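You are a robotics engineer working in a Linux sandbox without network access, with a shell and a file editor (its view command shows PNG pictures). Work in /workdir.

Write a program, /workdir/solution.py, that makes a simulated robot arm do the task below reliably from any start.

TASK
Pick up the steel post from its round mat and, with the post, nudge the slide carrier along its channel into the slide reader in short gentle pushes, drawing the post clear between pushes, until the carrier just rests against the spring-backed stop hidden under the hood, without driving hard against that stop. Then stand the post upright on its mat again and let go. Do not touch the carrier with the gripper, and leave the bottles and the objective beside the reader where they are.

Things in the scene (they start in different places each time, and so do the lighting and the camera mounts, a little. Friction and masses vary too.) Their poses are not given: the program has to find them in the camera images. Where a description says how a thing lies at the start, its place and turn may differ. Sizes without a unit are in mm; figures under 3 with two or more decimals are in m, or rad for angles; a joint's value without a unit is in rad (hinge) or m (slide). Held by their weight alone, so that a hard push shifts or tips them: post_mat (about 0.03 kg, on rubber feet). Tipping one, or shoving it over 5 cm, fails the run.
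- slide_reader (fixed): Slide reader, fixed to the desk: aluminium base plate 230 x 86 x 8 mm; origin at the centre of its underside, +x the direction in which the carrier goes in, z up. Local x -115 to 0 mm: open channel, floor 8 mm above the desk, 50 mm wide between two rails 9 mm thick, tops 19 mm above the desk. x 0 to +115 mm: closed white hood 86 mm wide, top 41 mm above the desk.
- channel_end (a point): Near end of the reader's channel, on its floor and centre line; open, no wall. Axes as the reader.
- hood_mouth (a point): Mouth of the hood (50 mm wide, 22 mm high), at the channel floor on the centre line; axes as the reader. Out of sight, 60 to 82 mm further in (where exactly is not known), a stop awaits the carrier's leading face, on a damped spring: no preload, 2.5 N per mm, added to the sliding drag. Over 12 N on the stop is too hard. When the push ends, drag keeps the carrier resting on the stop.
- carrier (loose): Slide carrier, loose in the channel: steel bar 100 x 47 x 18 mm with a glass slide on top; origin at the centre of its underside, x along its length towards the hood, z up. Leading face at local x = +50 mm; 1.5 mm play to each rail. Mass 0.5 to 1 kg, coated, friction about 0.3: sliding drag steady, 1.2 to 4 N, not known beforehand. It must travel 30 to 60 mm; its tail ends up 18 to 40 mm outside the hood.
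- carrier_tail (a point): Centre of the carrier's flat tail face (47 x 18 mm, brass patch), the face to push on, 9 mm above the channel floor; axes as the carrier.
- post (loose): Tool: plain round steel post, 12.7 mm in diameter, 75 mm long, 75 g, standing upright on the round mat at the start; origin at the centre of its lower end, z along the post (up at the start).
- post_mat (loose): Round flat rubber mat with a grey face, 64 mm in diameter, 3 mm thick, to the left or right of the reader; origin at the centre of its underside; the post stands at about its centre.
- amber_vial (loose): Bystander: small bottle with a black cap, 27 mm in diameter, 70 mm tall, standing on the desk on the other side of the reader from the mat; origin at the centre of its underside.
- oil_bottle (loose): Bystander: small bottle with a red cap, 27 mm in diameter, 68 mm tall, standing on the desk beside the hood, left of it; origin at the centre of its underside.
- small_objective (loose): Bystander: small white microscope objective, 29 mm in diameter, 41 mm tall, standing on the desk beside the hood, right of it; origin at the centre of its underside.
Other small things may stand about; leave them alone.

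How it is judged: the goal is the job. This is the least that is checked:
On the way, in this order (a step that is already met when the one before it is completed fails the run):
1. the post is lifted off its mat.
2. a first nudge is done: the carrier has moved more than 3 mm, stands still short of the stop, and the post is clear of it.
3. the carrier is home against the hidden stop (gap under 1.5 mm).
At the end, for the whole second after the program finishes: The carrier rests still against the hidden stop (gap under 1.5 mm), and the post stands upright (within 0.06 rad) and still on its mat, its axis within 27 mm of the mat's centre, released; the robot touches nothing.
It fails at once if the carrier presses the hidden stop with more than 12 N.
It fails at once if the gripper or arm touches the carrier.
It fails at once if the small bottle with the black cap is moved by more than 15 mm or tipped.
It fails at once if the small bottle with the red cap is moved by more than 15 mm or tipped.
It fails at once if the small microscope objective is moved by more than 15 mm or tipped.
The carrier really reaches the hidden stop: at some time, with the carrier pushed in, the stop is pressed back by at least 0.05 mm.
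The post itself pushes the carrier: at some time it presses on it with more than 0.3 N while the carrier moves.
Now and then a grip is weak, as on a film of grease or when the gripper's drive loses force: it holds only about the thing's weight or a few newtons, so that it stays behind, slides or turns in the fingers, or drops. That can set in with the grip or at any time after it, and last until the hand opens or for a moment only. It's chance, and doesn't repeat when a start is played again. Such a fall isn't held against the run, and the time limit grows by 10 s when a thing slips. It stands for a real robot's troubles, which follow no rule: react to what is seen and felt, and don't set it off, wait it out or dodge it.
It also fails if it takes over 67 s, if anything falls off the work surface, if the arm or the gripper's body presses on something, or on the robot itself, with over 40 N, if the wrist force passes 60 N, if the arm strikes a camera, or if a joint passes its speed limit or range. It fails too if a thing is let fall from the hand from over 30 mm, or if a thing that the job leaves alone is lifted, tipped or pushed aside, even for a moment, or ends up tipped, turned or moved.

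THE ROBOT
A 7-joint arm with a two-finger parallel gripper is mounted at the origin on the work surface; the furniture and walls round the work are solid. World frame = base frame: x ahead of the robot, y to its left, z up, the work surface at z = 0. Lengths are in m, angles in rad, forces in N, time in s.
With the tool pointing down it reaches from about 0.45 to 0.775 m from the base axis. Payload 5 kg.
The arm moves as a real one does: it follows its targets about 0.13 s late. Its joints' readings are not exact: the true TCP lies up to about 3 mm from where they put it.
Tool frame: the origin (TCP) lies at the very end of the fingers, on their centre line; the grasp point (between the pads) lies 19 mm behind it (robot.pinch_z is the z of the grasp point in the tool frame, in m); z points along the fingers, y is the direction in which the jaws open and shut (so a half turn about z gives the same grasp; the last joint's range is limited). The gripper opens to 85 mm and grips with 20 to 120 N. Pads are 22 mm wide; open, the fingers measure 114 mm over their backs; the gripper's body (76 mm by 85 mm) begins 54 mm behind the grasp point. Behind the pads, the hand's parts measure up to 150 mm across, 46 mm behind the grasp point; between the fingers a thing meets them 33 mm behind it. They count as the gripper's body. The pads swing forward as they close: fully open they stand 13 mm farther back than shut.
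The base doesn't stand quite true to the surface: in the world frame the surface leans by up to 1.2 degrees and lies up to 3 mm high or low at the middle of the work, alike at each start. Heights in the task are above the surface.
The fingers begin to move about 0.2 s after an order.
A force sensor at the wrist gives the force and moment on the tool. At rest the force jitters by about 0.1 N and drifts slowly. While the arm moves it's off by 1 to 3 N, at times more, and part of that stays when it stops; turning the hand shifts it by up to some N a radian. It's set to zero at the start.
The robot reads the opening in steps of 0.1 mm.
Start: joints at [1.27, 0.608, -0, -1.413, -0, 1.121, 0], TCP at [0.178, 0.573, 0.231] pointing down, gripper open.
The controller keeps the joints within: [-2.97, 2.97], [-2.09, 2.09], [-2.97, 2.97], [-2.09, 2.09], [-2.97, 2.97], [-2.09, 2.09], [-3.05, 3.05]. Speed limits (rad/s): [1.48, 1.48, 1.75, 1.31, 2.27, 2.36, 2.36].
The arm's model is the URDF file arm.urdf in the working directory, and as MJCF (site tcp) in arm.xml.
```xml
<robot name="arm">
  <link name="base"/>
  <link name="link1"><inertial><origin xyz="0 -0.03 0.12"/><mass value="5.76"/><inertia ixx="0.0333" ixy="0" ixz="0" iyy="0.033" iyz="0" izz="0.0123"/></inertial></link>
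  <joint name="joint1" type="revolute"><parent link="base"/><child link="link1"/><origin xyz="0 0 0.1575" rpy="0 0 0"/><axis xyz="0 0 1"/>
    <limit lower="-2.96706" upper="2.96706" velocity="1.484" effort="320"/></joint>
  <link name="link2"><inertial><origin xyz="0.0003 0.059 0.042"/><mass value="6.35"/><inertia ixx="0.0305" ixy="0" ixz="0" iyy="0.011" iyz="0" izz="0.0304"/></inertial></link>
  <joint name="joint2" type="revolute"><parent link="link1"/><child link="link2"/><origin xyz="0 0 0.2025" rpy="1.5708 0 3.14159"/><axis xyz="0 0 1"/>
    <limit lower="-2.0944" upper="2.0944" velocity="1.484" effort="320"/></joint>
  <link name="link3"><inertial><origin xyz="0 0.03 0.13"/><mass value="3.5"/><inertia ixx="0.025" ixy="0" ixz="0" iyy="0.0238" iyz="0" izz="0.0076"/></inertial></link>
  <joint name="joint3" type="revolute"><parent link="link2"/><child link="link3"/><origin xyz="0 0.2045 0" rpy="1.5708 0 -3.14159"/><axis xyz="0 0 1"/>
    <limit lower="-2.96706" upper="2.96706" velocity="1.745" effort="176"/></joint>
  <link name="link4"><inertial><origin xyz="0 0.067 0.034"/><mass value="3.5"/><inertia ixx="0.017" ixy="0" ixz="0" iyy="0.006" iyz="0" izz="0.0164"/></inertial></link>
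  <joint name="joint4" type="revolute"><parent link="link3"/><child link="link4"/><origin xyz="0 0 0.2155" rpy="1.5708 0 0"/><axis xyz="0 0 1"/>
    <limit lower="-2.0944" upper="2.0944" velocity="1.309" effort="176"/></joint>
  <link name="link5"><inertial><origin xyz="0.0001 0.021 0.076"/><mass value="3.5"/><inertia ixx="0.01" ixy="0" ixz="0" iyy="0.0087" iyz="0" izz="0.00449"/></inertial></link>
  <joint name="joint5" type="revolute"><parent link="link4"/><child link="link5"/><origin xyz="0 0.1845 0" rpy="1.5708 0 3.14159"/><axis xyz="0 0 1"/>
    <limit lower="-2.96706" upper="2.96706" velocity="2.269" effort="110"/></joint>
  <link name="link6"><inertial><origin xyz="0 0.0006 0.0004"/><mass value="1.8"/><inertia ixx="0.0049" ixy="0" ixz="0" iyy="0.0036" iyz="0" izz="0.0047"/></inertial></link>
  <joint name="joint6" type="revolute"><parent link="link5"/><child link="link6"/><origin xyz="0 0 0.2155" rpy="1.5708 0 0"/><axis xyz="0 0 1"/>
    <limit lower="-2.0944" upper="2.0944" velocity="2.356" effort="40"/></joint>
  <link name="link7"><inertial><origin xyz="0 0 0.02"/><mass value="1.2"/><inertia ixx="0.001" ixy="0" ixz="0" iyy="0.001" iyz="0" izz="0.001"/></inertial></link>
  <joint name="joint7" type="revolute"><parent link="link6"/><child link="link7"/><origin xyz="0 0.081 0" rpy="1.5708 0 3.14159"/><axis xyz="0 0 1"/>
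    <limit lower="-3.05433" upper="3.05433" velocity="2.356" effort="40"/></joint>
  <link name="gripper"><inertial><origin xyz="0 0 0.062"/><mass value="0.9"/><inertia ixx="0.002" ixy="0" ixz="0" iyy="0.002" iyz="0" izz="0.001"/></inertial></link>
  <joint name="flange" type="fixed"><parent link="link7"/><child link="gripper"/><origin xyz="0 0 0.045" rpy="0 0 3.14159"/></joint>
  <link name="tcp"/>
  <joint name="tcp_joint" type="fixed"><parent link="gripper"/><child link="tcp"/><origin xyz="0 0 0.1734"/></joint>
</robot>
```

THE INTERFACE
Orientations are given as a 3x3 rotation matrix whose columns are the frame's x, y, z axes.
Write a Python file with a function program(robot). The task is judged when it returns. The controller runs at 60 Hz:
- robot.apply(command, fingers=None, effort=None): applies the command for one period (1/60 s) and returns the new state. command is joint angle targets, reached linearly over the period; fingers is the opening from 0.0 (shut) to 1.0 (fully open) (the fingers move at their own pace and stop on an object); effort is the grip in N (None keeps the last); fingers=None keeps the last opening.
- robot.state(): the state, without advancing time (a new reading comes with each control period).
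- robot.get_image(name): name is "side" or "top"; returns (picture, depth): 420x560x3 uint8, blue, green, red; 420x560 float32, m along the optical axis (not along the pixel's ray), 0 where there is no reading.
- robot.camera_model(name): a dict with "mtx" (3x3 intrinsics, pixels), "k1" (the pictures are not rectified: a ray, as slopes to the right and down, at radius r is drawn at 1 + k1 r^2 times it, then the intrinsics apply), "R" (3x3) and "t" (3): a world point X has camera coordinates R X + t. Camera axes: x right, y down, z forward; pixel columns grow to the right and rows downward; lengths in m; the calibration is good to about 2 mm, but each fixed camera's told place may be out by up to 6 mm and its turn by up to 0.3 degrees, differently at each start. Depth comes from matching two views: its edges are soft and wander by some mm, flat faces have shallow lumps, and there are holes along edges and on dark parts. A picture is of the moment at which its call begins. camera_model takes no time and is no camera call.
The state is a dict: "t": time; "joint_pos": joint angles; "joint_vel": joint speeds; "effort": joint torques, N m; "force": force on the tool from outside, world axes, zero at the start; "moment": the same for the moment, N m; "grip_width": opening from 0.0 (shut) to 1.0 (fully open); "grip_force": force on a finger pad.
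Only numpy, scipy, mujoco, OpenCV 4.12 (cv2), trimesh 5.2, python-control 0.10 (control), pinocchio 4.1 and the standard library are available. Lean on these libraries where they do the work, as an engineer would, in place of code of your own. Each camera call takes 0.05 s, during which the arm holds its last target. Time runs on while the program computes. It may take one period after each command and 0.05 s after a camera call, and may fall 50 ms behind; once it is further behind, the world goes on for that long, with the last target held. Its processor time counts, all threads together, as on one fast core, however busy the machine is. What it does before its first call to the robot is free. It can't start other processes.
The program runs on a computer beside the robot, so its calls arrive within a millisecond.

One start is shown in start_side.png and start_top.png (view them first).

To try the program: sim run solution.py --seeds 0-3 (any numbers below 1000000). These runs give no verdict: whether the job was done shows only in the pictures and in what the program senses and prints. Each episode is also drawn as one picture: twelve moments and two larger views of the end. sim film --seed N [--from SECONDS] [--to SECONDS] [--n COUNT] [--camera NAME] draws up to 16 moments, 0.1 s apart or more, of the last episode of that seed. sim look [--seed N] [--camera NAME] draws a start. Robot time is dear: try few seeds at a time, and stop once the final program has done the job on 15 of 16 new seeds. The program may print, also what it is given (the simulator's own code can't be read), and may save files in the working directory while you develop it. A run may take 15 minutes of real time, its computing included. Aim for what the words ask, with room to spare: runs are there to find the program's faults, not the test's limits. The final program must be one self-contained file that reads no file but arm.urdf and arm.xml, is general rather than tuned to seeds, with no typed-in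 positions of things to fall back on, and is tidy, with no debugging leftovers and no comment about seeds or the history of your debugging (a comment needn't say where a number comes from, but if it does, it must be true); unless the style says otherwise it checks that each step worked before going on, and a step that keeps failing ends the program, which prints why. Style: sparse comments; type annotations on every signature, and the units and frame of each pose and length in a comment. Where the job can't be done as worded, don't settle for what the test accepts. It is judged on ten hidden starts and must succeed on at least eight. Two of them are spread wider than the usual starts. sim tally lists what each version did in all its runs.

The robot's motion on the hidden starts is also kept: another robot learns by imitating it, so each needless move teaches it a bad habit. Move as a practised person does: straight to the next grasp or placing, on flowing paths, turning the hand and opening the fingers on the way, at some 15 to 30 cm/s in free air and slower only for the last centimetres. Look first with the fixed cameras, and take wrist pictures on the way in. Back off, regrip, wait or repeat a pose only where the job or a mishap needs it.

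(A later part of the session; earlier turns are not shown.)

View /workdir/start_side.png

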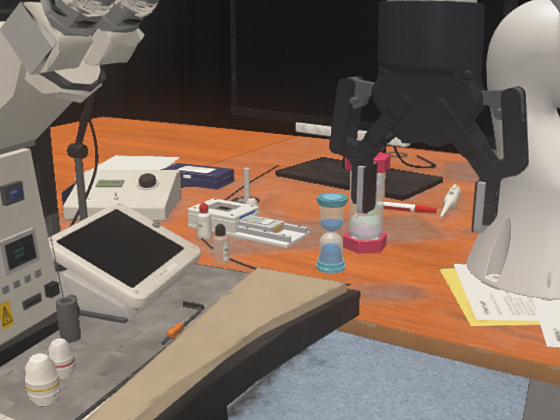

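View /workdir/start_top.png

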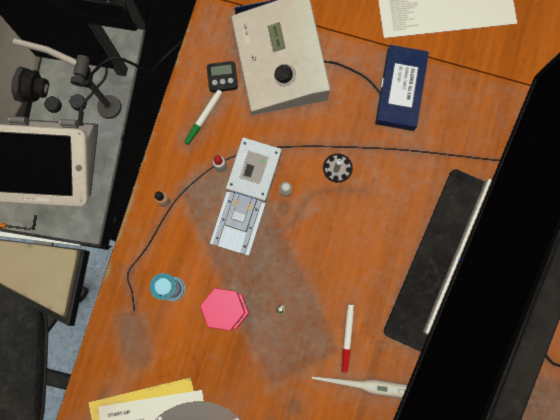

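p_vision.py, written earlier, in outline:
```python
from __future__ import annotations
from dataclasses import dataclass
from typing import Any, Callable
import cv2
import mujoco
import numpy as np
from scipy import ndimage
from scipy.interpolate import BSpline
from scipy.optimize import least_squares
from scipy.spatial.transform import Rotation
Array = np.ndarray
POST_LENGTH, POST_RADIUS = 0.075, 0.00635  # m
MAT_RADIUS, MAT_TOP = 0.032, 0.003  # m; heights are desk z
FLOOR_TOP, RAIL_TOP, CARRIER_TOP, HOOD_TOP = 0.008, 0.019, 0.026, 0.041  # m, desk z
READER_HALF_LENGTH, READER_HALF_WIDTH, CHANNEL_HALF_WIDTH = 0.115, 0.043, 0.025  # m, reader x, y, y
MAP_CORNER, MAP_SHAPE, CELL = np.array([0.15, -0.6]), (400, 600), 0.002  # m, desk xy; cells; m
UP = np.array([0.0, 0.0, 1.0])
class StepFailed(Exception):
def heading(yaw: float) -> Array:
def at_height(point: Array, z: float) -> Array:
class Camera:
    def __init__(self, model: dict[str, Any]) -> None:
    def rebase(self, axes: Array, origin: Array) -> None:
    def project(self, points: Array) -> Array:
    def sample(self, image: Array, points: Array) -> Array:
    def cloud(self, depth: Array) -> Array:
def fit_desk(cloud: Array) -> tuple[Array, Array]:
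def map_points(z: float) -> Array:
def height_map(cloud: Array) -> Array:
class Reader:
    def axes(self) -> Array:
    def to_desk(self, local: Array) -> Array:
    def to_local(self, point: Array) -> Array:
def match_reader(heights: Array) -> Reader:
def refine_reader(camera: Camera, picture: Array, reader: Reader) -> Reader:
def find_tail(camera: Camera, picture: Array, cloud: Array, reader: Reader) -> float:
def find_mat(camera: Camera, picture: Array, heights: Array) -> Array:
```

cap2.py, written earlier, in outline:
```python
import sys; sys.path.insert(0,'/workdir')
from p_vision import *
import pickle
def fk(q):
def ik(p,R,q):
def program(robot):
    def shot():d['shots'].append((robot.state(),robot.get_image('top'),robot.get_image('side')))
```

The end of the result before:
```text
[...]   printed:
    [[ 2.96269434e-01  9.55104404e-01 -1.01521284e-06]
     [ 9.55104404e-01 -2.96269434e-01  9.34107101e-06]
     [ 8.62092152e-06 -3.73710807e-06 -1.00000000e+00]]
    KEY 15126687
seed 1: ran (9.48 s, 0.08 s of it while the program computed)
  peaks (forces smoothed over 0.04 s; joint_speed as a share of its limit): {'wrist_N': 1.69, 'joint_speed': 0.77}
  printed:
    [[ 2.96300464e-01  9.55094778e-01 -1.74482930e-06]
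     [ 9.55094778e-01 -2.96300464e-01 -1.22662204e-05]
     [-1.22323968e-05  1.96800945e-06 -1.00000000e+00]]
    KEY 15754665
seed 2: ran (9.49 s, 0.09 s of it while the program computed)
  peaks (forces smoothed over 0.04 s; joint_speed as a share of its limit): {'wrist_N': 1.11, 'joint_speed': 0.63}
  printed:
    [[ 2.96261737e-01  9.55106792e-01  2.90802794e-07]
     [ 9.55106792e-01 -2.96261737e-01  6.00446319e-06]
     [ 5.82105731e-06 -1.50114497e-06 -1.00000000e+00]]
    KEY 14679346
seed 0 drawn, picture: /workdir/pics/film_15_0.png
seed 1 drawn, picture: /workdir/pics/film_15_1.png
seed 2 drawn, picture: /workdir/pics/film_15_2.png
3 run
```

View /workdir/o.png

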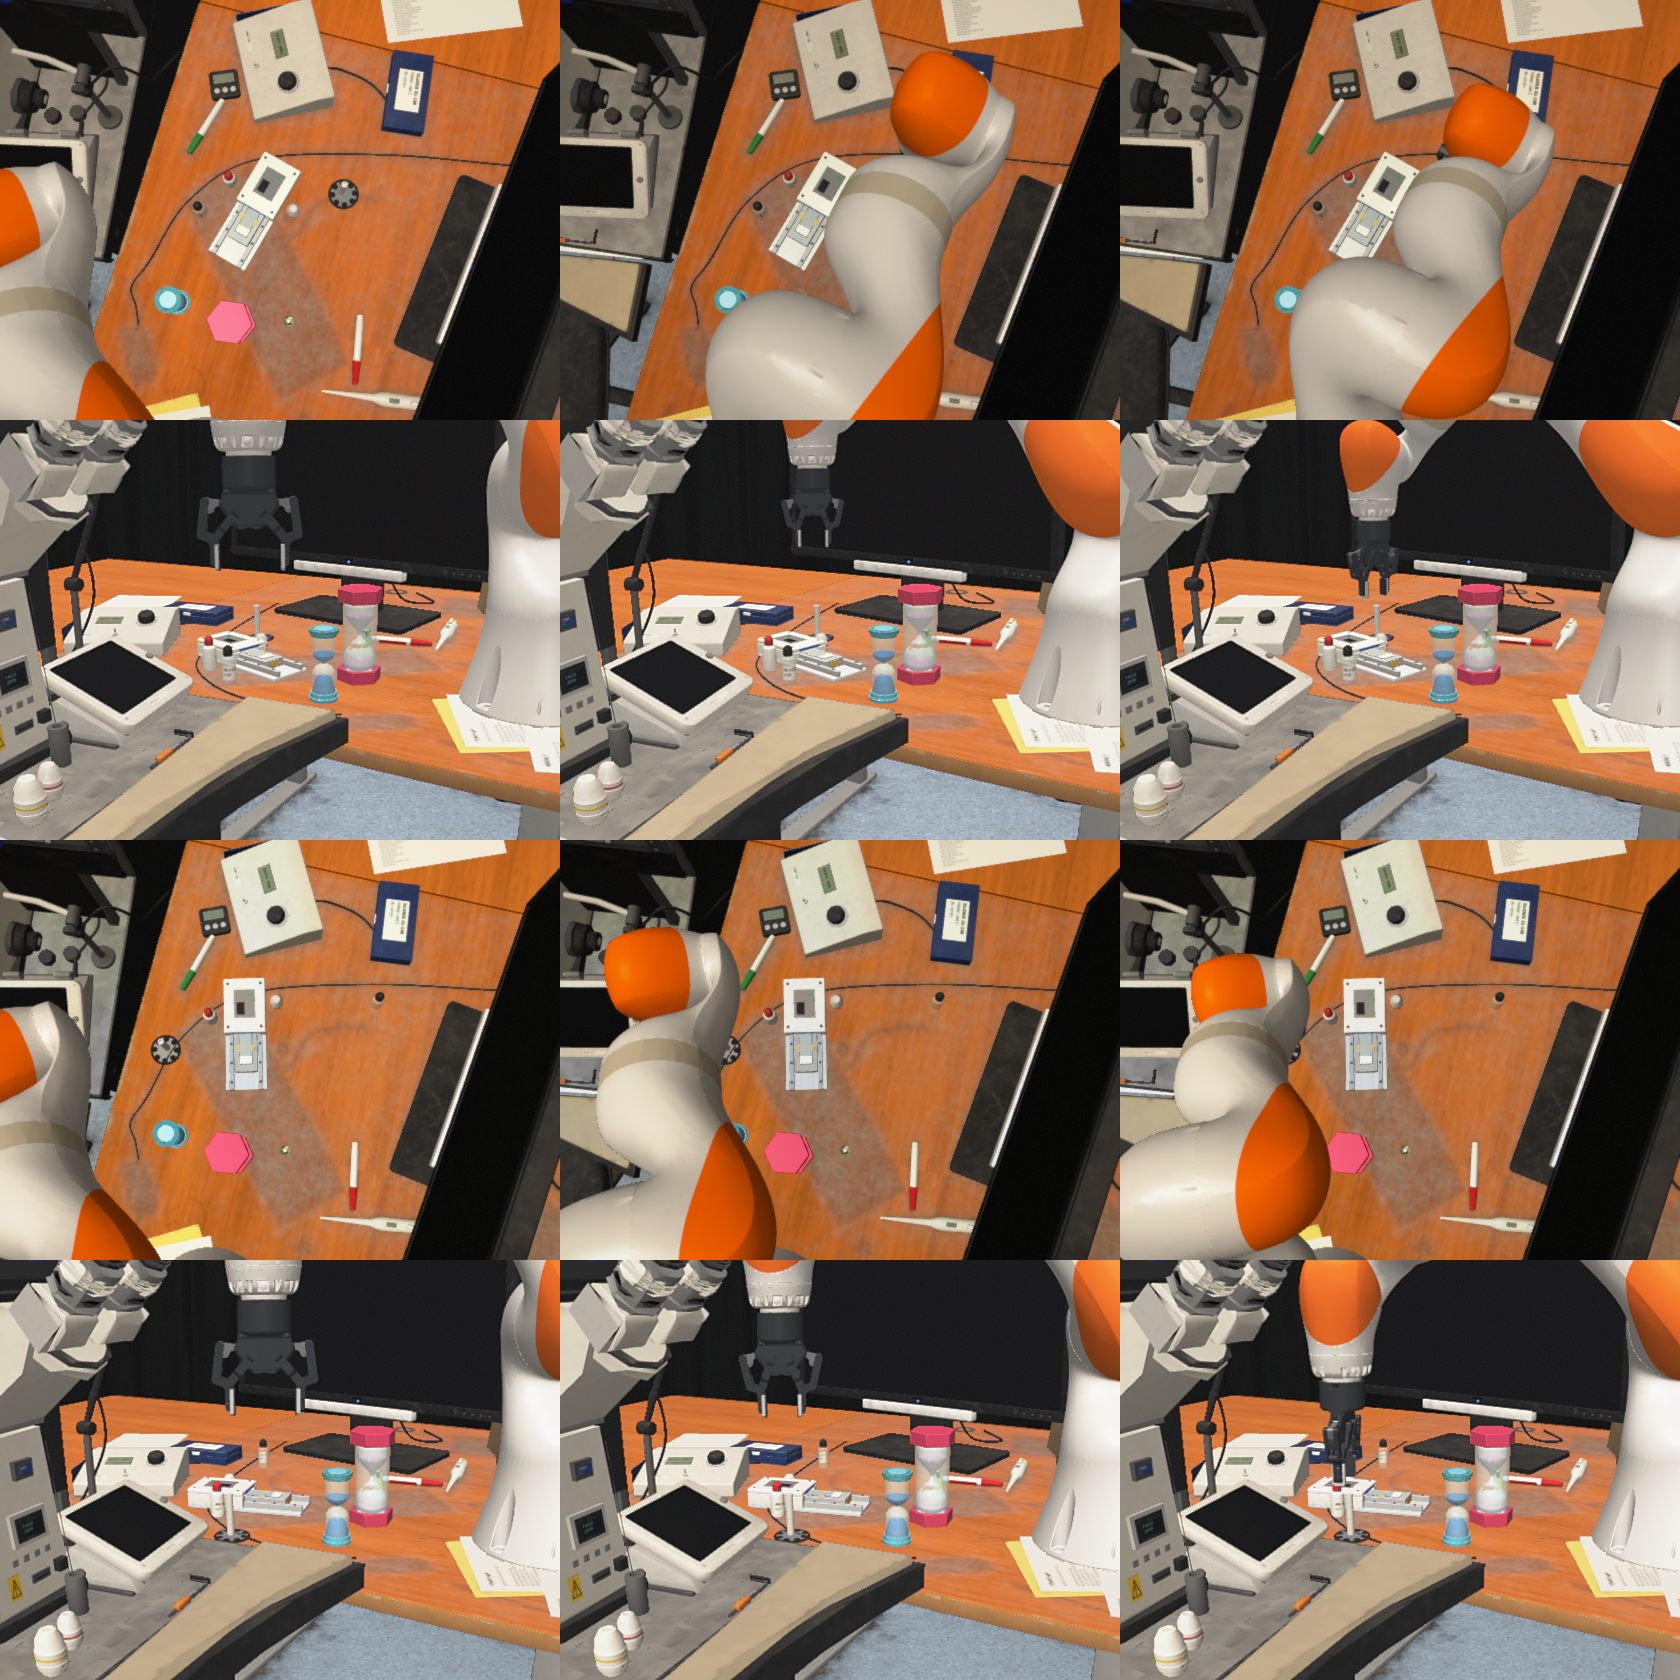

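```bash
cd /workdir; cat > t2.py <<'E'
from p_vision import *
import pickle
np.set_printoptions(precision=1,suppress=True,linewidth=200)
A=Rotation.from_rotvec([-.0207,0,0]).as_matrix();o=np.array([0,0,-.0021])
ims=[]
for i in range(12):
    d=pickle.load(open(f'data/s{i}.pkl','rb'));c=Camera(d['top_m']);c.rebase(A,o)
    ims.append(c.sample(d['top'][0][0],map_points(.008))[...,2 if 0 else 1])
pts=[(.72,.02),(.25,-.29),(.83,-.42),(.37,.15),(.57,-.52)]
E=[]
for im in ims:
    e=[]
    for p in pts:
        r,cc=((np.array(p)-MAP_CORNER)/CELL).astype(int);sl=np.s_[r-30:r+30,cc-30:cc+30]
        s,_=cv2.phaseCorrelate(ims[0][sl].copy(),im[sl].copy(),cv2.createHanningWindow((60,60),cv2.CV_32F))
        W=np.array([[1,0,s[0]],[0,1,s[1]]],'f4');_,W=cv2.findTransformECC(ims[0][sl],im[sl],W,cv2.MOTION_TRANSLATION);e.append(W[::-1,2]*2)
    E.append(e)
E=np.array(E);E-=E.mean(0);print(E.reshape(12,-1));print(E[:,:4].mean(1).T);np.save('data/gt.npy',E[:,:4].mean(1))
from cap2 import fk
R=[]
for i in range(3):
    d=pickle.load(open(f'data/h{i}.pkl','rb'));c=Camera(d['side_m']);t=Camera(d['top_m']);row=[]
    for s in d['shots']:
        p,B=fk(s[0]['joint_pos']);v=p-c.origin;l=np.cross(v,UP);l/=np.linalg.norm(l)
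        z,x=np.mgrid[.3:-.1:-.0008,-.1:.1:.0008];im=c.sample(s[2][0],p+z[...,None]*UP+x[...,None]*l);im=(255*(im/255)**.6).astype('u1');im[::4,125]=(0,255,0);im[::25,115:135]=(0,0,255);row.append(im)
    x,y=np.mgrid[.125:-.125:-.0005,.125:-.125:-.0005];a=s[0]['joint_pos'][0];im=t.sample(s[1][0],p+.2994*UP+x[...,None]*heading(a)+y[...,None]*heading(a+np.pi/2)).astype('u1');cv2.circle(im,(250,250),136,(0,255,0));row.append(im)
    R.append(np.hstack(row))
cv2.imwrite('o.png',np.vstack(R))
np.set_printoptions(precision=2)
for q,s in d['log'][::15]:print(round(s['t'],2),(fk(s['joint_pos'])[0]-fk(q)[0])*1e3,s['force'],s['moment'],round(s['grip_width'],3))
E
python3 t2.py; python3 -c "import matplotlib"
```

View /workdir/o.png

```text
[[ 5.  -0.8  3.3  0.4  3.7 -2.   4.6  0.7  2.6 -2.4]
 [-4.3  6.1 -3.4  6.4 -5.1  7.4 -4.6  7.  -4.7  7.2]
 [ 6.1  3.2  4.9  1.6  6.5  0.3  5.7  2.   6.1  0.9]
 [ 0.5 -5.1  0.4 -6.2  1.6 -5.2 -1.1 -4.6  1.4 -6.4]
 [-4.9  1.7 -4.   4.8 -7.3  3.4 -3.7  2.9 -6.6  4.5]
 [ 0.1 -2.   0.2  0.2 -1.2 -0.9  1.9 -1.2 -1.1  0.6]
 [-0.8 -0.4 -0.  -2.3  1.4  0.1 -1.6 -1.8  2.6  0.1]
 [-1.4 -0.3 -0.1 -2.2  0.6  0.  -2.7 -2.4  0.2 -2.9]
 [ 0.3 -4.1 -0.3 -4.6  1.1 -4.8  0.4 -4.3 -0.1 -5.6]
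 [ 7.3  1.   5.7  1.1  7.4  0.2  8.1  1.5  6.9  1.4]
 [ 0.3  0.8  0.3  1.8 -0.9  2.1  0.8  2.3 -0.6  3.1]
 [-8.2 -0.  -7.1 -0.9 -7.7 -0.7 -8.  -1.9 -6.6 -0.6]]
[[ 4.2 -4.3  5.8  0.4 -5.   0.3 -0.3 -0.9  0.4  7.1  0.1 -7.8]
 [-0.4  6.7  1.8 -5.3  3.2 -1.  -1.1 -1.2 -4.5  0.9  1.8 -0.9]]
0.21 [ 0.01 -0.   -0.  ] [-0.   -0.04  0.02] [ 0.   -0.01  0.01] 1.001
0.46 [-2.37  3.62  0.08] [-0.21  0.47 -0.24] [ 0.03  0.01 -0.01] 1.001
0.71 [-10.09  15.56   0.45] [-0.03  1.31  1.09] [ 0.06  0.03 -0.01] 1.001
0.96 [-18.56  29.1    0.89] [-0.85  1.04  1.66] [ 0.04  0.02 -0.01] 1.001
1.21 [-24.1   38.35   1.23] [-2.03 -0.33  0.2 ] [ 0.02  0.02 -0.  ] 1.001
1.46 [-24.94  40.05   1.28] [ 0.94  0.89 -2.22] [-0.01  0.01  0.01] 1.001
1.71 [-20.96  33.65   1.06] [ 1.62 -0.7  -1.52] [-0.02 -0.02  0.  ] 1.001
1.96 [-13.33  21.24   0.66] [-0.32 -0.67  0.34] [-0.05 -0.02 -0.  ] 1.001
2.21 [-4.9   7.68  0.24] [ 0.39  0.47 -0.28] [-0.04 -0.03  0.02] 1.001
2.46 [-0.34  0.5  -0.  ] [ 0.11 -0.17 -0.22] [-0.02 -0.01  0.  ] 1.001
2.71 [-0.01  0.01 -0.  ] [ 0.07  0.43 -0.33] [-0.01  0.01  0.01] 1.001
3.06 [-0.03  0.02  0.01] [ 0.05  0.26 -0.13] [-0.01  0.01  0.01] 1.001
3.31 [-2.15  2.24  0.33] [ 0.15 -0.04  0.21] [0.   0.02 0.01] 0.83
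3.56 [-6.92  7.2   1.05] [0.19 1.05 0.  ] [0.02 0.   0.01] 0.6
3.81 [-11.26  11.79   1.71] [-0.76  1.66  0.82] [ 0.01  0.01 -0.  ] 0.6
4.06 [-13.16  13.82   1.99] [ 1.33  0.29 -1.19] [-0.    0.01  0.  ] 0.6
4.31 [-11.86  12.46   1.81] [0.58 0.1  0.03] [0.01 0.02 0.01] 0.6
4.56 [-7.86  8.21  1.2 ] [ 0.92  0.34 -0.11] [-0.02 -0.02  0.01] 0.6
4.81 [-2.97  3.07  0.43] [ 1.01  0.56 -0.49] [-0.01  0.01  0.02] 0.6
5.06 [-0.2   0.17  0.03] [ 0.12  0.31 -0.21] [-0.01  0.02 -0.  ] 0.6
5.31 [-0.02  0.01 -0.02] [ 0.12  0.45 -0.03] [-0.   -0.   -0.01] 0.6
5.66 [-0.   -0.01  0.02] [0.15 0.32 0.12] [-0.01  0.01  0.  ] 0.6
5.91 [ 0.02 -0.01  2.12] [ 0.09 -0.08  0.66] [0.   0.01 0.01] 0.6
6.16 [0.05 0.02 6.8 ] [0.31 0.65 0.58] [-0.01  0.   -0.02] 0.6
6.41 [ 0.06  0.01 11.1 ] [-0.41  0.1   0.03] [ 0.   -0.01 -0.  ] 0.6
6.66 [ 0.07  0.02 12.99] [-1.11 -0.69 -0.99] [-0.01  0.02  0.  ] 0.6
6.91 [ 0.03  0.01 11.69] [-1.25  0.98  1.2 ] [-0.01  0.02  0.02] 0.6
7.16 [-0.02 -0.    7.74] [0.23 0.72 0.64] [ 0.   -0.01  0.01] 0.6
7.41 [-0.03 -0.01  2.91] [-0.54  0.74 -0.17] [-0.01  0.01  0.01] 0.6
7.66 [-0.02 -0.02  0.19] [-0.49  0.74  0.07] [ 0.   -0.    0.01] 0.6
7.91 [-0.    0.    0.01] [-0.68  0.82 -0.07] [-0.01  0.    0.01] 0.6
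```

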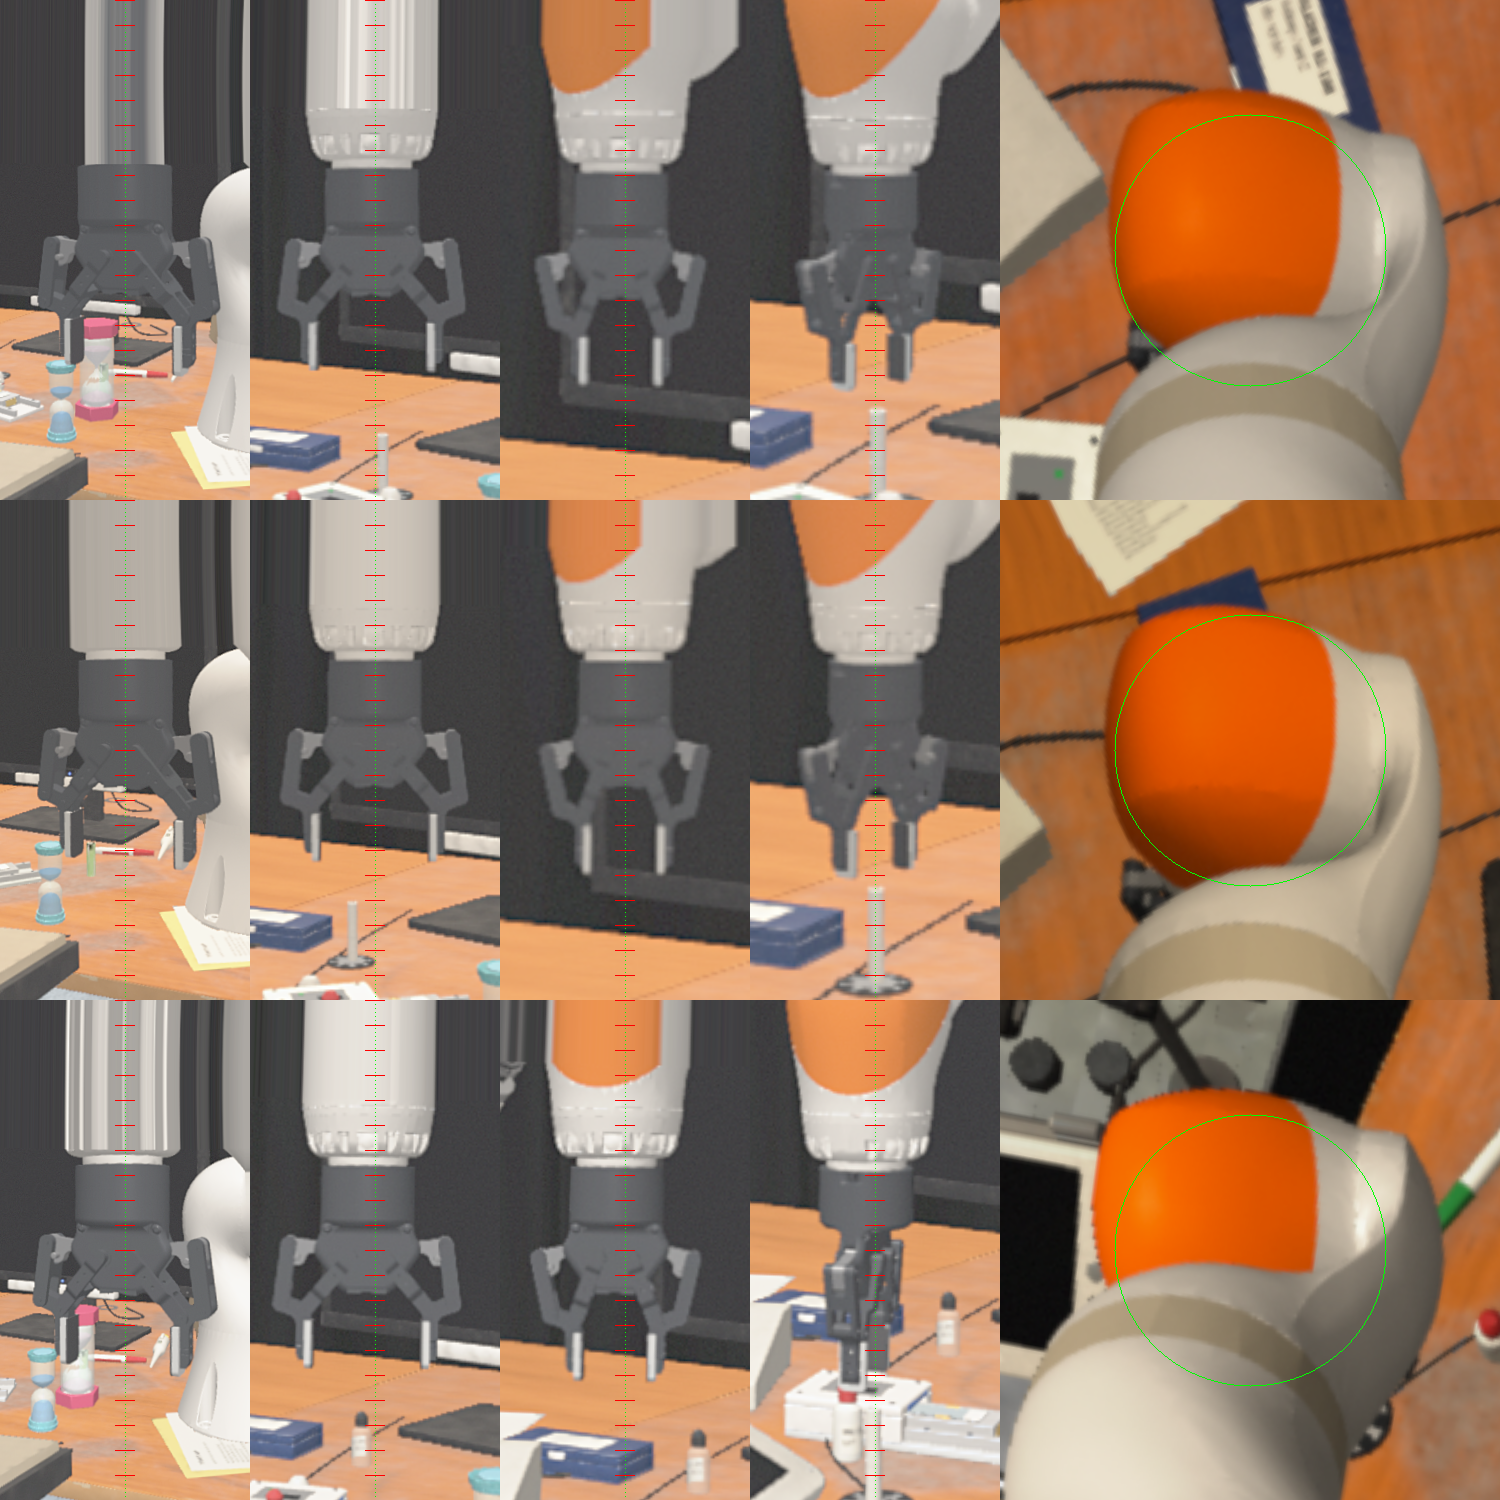

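```bash
cd /workdir; cat > t3.py <<'E'
from p_vision import *
import pickle,cap2
from cap2 import fk
np.set_printoptions(precision=3,suppress=True,linewidth=200)
R=[]
for k in(2,3):
  row=[]
  for i in range(3):
    d=pickle.load(open(f'data/h{i}.pkl','rb'));t=Camera(d['top_m']);s=d['shots'][k]
    fk(s[0]['joint_pos']);w=cap2.Dd.xpos[6].copy();ax=cap2.Dd.xaxis[4].copy();l=np.cross(w-t.origin,ax);l/=np.linalg.norm(l)
    z,x=np.mgrid[0:-.25:-.0005,-.125:.125:.0005];im=t.sample(s[1][0],w+z[...,None]*ax+x[...,None]*l).astype('u1');im[::4,250]=(0,255,0);im[::40,::4]=(255,0,0);row.append(im)
  R.append(np.hstack(row))
cv2.imwrite('o.png',np.vstack(R))
P=t.cloud(d['shots'][0][1][1]).reshape(-1,3);P=P[(P[:,1]<-.3)&(P[:,2]>.15)&(P[:,2]<.45)]
print('monitor y=',np.linalg.lstsq(np.c_[P[:,0]-.5,P[:,2]-.33,P[:,0]*0+1],P[:,1],rcond=None)[0])
Q=np.array([q for q,s in d['log']])[:160,0];Y=np.array([s['joint_pos'] for q,s in d['log']])[:160,0]
v=np.gradient(Q)*60;a=np.gradient(v)*60;j=np.gradient(a)*60
c=np.linalg.lstsq(np.c_[v,a,j][15:120],(Y-Q)[15:120],rcond=None)[0];print(c*1000,'sd of lag kernel',np.sqrt(2*c[1]-c[0]**2))
E
python3 t3.py
```

View /workdir/o.png

```text
monitor y= [-0.424  0.017 -0.522]
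[-126.208   10.246   -0.699] sd of lag kernel 0.06755985837266452
```

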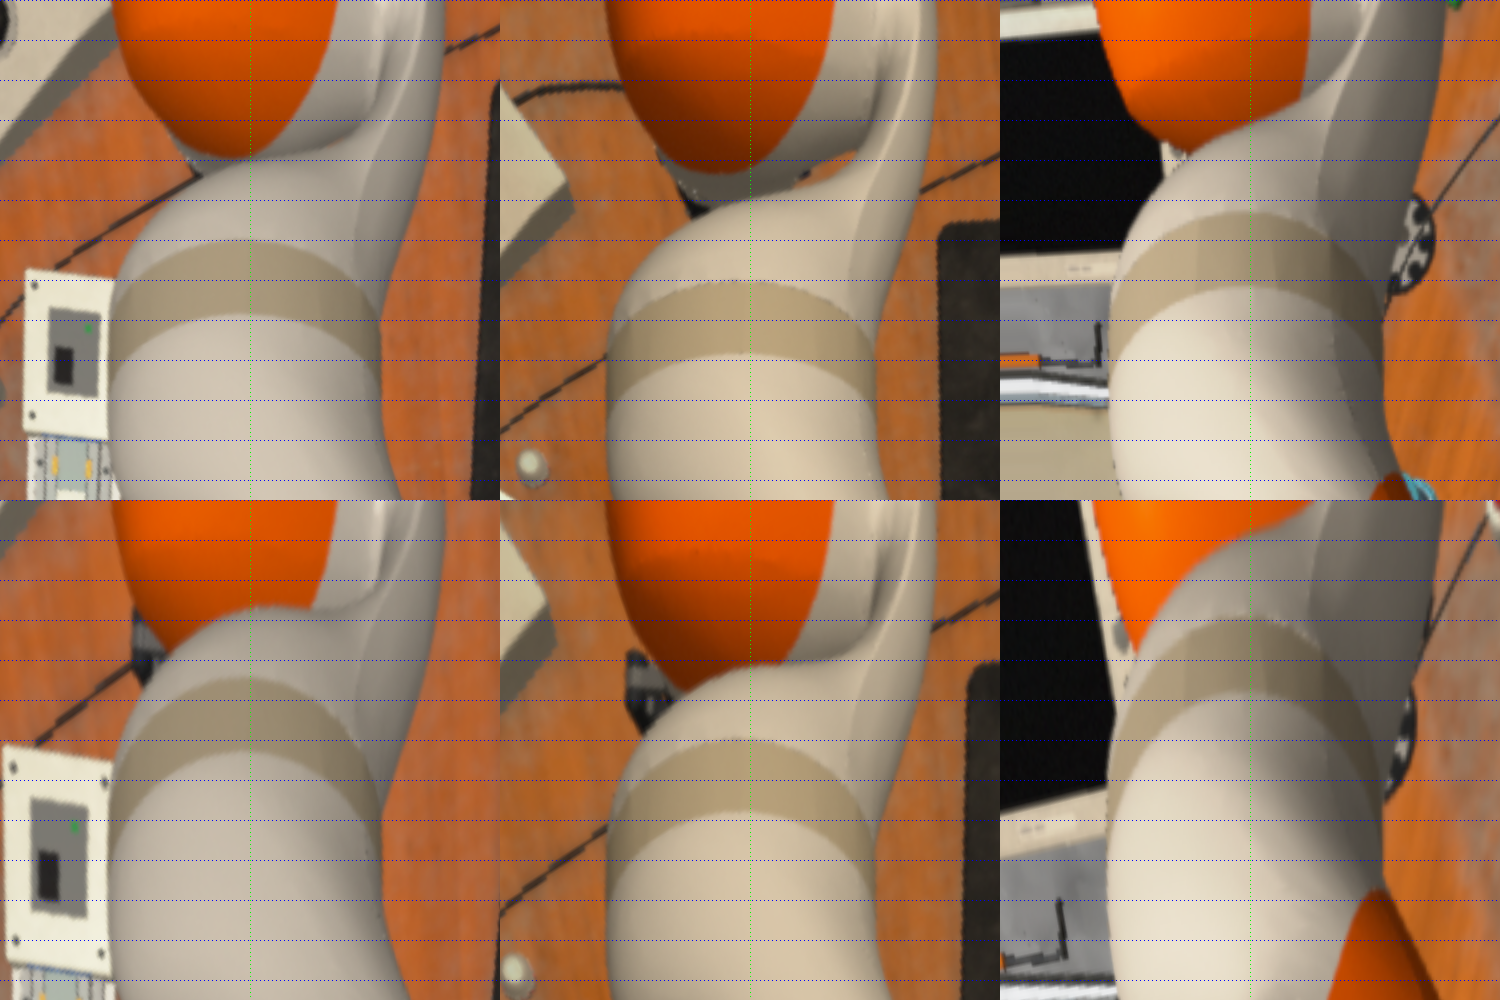

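```bash
cd /workdir; cat > p_calib.py <<'E'


def edge_strength(camera: Camera, picture: Array, edges: Array, shifts: Array) -> Array:
    """How well the picture shows the edges (point pairs, m, desk frame) under each shift (m), 0 to 1."""
    ends = camera.project(edges)
    along = ends[:, 1] - ends[:, 0]
    normals = along[:, ::-1] * [1, -1] / np.linalg.norm(along, axis=1, keepdims=True)
    middle = edges.mean(axis=(0, 1))
    pixels = ends.mean(axis=1) + (camera.project(middle + shifts) - camera.project(middle))[:, None]
    outer, inner = (cv2.remap(picture, (pixels + side * normals).astype(np.float32), None, cv2.INTER_LINEAR)
                    for side in (0.8, -0.8))
    contrast = cv2.absdiff(outer, inner).sum(axis=2, dtype=np.float32)
    return (contrast / (contrast + 80)).mean(axis=1)


def polyline(corners: Array, pieces: int) -> Array:
    """Short edges (point pairs) along a line through `corners` (m, any frame)."""
    points = np.linspace(corners[:-1], corners[1:], pieces + 1, axis=1)
    return np.stack([points[:, :-1], points[:, 1:]], axis=2).reshape(-1, 2, 3)


def across_view(camera: Camera, point: Array, axis: Array) -> Array:
    """Unit vector square to `axis` and to the line of sight to `point` (m, desk frame)."""
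    across = np.cross(point - camera.origin, axis)
    return across / np.linalg.norm(across)


def post_edges(camera: Camera, foot: Array) -> Array:
    """The two flanks of an upright post at `foot` (m, desk frame)."""
    flank = POST_RADIUS * across_view(camera, foot, UP)
    shaft = polyline(np.array([foot, foot + POST_LENGTH * UP]), 20)
    return np.concatenate([shaft + flank, shaft - flank])


def register_side(camera: Camera, picture: Array, reader: Reader, mat: Array, foot: Array) -> None:
    """Shift the side camera until it agrees with the top one on the reader, mat and post (m, desk frame)."""
    box = np.array([[0, 1, 0], [1, 1, 0], [1, -1, 0], [0, -1, 0], [0, 1, 0]]) * [READER_HALF_LENGTH, READER_HALF_WIDTH, 0]
    rim = mat + MAT_RADIUS * np.array([heading(a) for a in np.linspace(0, 2 * np.pi, 31)])
    near = np.concatenate([post_edges(camera, foot), polyline(rim, 1)])
    whole = np.concatenate([near, polyline(reader.to_desk(HOOD_TOP * UP + box), 8),
                            polyline(reader.to_desk(FLOOR_TOP * UP - box[:4]), 8)])
    axes = np.array([across_view(camera, foot, UP), UP])
    for edges, steps in ((whole, np.linspace(-0.024, 0.024, 33)), (near, np.linspace(-0.003, 0.003, 13))):
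        shifts = np.stack(np.meshgrid(steps, steps), axis=-1).reshape(-1, 2) @ axes
        camera.origin = camera.origin - shifts[edge_strength(camera, picture, edges, shifts).argmax()]


def cylinder_offset(camera: Camera, picture: Array, centre: Array, axis: Array, radius: float) -> tuple[Array, float]:
    """Direction across the view, and how far along it a cylinder is seen from `centre` (m, desk frame)."""
    across = across_view(camera, centre, axis)
    line = polyline(np.array([centre - 0.008 * axis, centre + 0.008 * axis]), 10)
    steps = np.linspace(-0.016, 0.016, 129)
    left, right = (ndimage.gaussian_filter1d(edge_strength(camera, picture, line + side * radius * across,
                                                           steps[:, None] * across), 3) for side in (-1, 1))
    strength = np.sqrt(left * right)
    return across, float(steps[strength.argmax()]) if strength.max() > 0.2 else 0.0
E
cat > t4.py <<'E'
exec(open('p_vision.py').read()+open('p_calib.py').read())
import pickle,time,cap2
np.set_printoptions(precision=1,suppress=True)
T=[]
for i in range(15):
    if i<12:d=pickle.load(open(f'data/s{i}.pkl','rb'));im,dp=d['top'][0];si=d['side'][0][0]
    else:d=pickle.load(open(f'data/h{i-12}.pkl','rb'));im,dp=d['shots'][0][1];si=d['shots'][3][2][0]
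    c=Camera(d['top_m']);s=Camera(d['side_m'])
    A,o=fit_desk(c.cloud(dp));o=o-A@at_height(o,0);c.rebase(A,o);s.rebase(A,o*0+[0,0,-.002]);P=c.cloud(dp);H=height_map(P)
    r=refine_reader(c,im,match_reader(H));tail=find_tail(c,im,P,r);m=find_mat(c,im,H);p=find_standing_post(c,im,m,.012)
    t0=time.process_time();o0=s.origin;register_side(s,si,r,m,p);print(i,round(tail,4),(s.origin-o0)*1e3,np.load('data/gt.npy')[i%12],round(time.process_time()-t0,3),100*edge_strength(s,si,post_edges(s,p),np.zeros((1,3))))
    if i>=12:
        x,B=cap2.fk(d['shots'][3][0]['joint_pos']);w=cap2.Dd.xpos[6];ax=cap2.Dd.xaxis[4]
        print(cylinder_offset(s,si,(x-.2*B[:,2]-o)@A,B[:,2]@A,.051),cylinder_offset(c,d['shots'][3][1][0],(w-.185*ax-o)@A,ax@A,.068))
    z,x=np.mgrid[.12:-.06:-.0006,-.09:.09:.0006];v=s.sample(si,p+z[...,None]*UP+x[...,None]*across_view(s,p,UP)).astype('u1');v[75:200:3,[139,161]]=(0,255,0);T.append(v[:300,:300])
cv2.imwrite('o.png',np.vstack([np.hstack(T[k:k+5]) for k in(0,5,10)]))
E
OMP_NUM_THREADS=1 python3 t4.py
```

View /workdir/o.png

```text
0 -0.07 [ 1.9  0.7 10. ] [ 4.2 -0.4] 0.013 [55.2]
1 -0.0745 [ 0.5  0.2 -2. ] [-4.3  6.7] 0.013 [56.]
2 -0.078 [-1.9 -0.7  8.5] [5.8 1.8] 0.013 [59.2]
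3 -0.0775 [ 0.9  0.4 -3.5] [ 0.4 -5.3] 0.013 [50.3]
4 -0.077 [-5.2 -1.7  3. ] [-5.   3.2] 0.013 [48.6]
5 -0.0785 [-1.9 -0.6  5. ] [ 0.3 -1. ] 0.013 [53.1]
6 -0.075 [1.  0.2 2. ] [-0.3 -1.1] 0.013 [49.5]
7 -0.0685 [-2.9 -0.7  7. ] [-0.9 -1.2] 0.013 [52.1]
8 -0.0745 [ 1.9  0.5 -1. ] [ 0.4 -4.5] 0.012 [52.2]
9 -0.068 [ 1.4  0.5 11. ] [7.1 0.9] 0.013 [40.1]
10 -0.069 [-2.9 -0.7  4.5] [0.1 1.8] 0.014 [66.1]
11 -0.078 [-17.3  -4.8  -3. ] [-7.8 -0.9] 0.013 [70.9]
12 -0.07 [ 1.9  0.7 10. ] [ 4.2 -0.4] 0.013 [55.1]
(array([0.9, 0.3, 0. ]), 0.005500000000000001) (array([-0.4, -0.9,  0. ]), -0.0032499999999999994)
13 -0.0745 [ 0.5  0.2 -2. ] [-4.3  6.7] 0.013 [56.1]
(array([0.9, 0.3, 0. ]), 0.0005000000000000004) (array([-0.4, -0.9,  0. ]), -0.005000000000000001)
14 -0.078 [-1.9 -0.7  8.5] [5.8 1.8] 0.01 [59.2]
(array([0.9, 0.4, 0. ]), 0.005000000000000001) (array([-0.1, -1. , -0.3]), -0.0022500000000000003)
```

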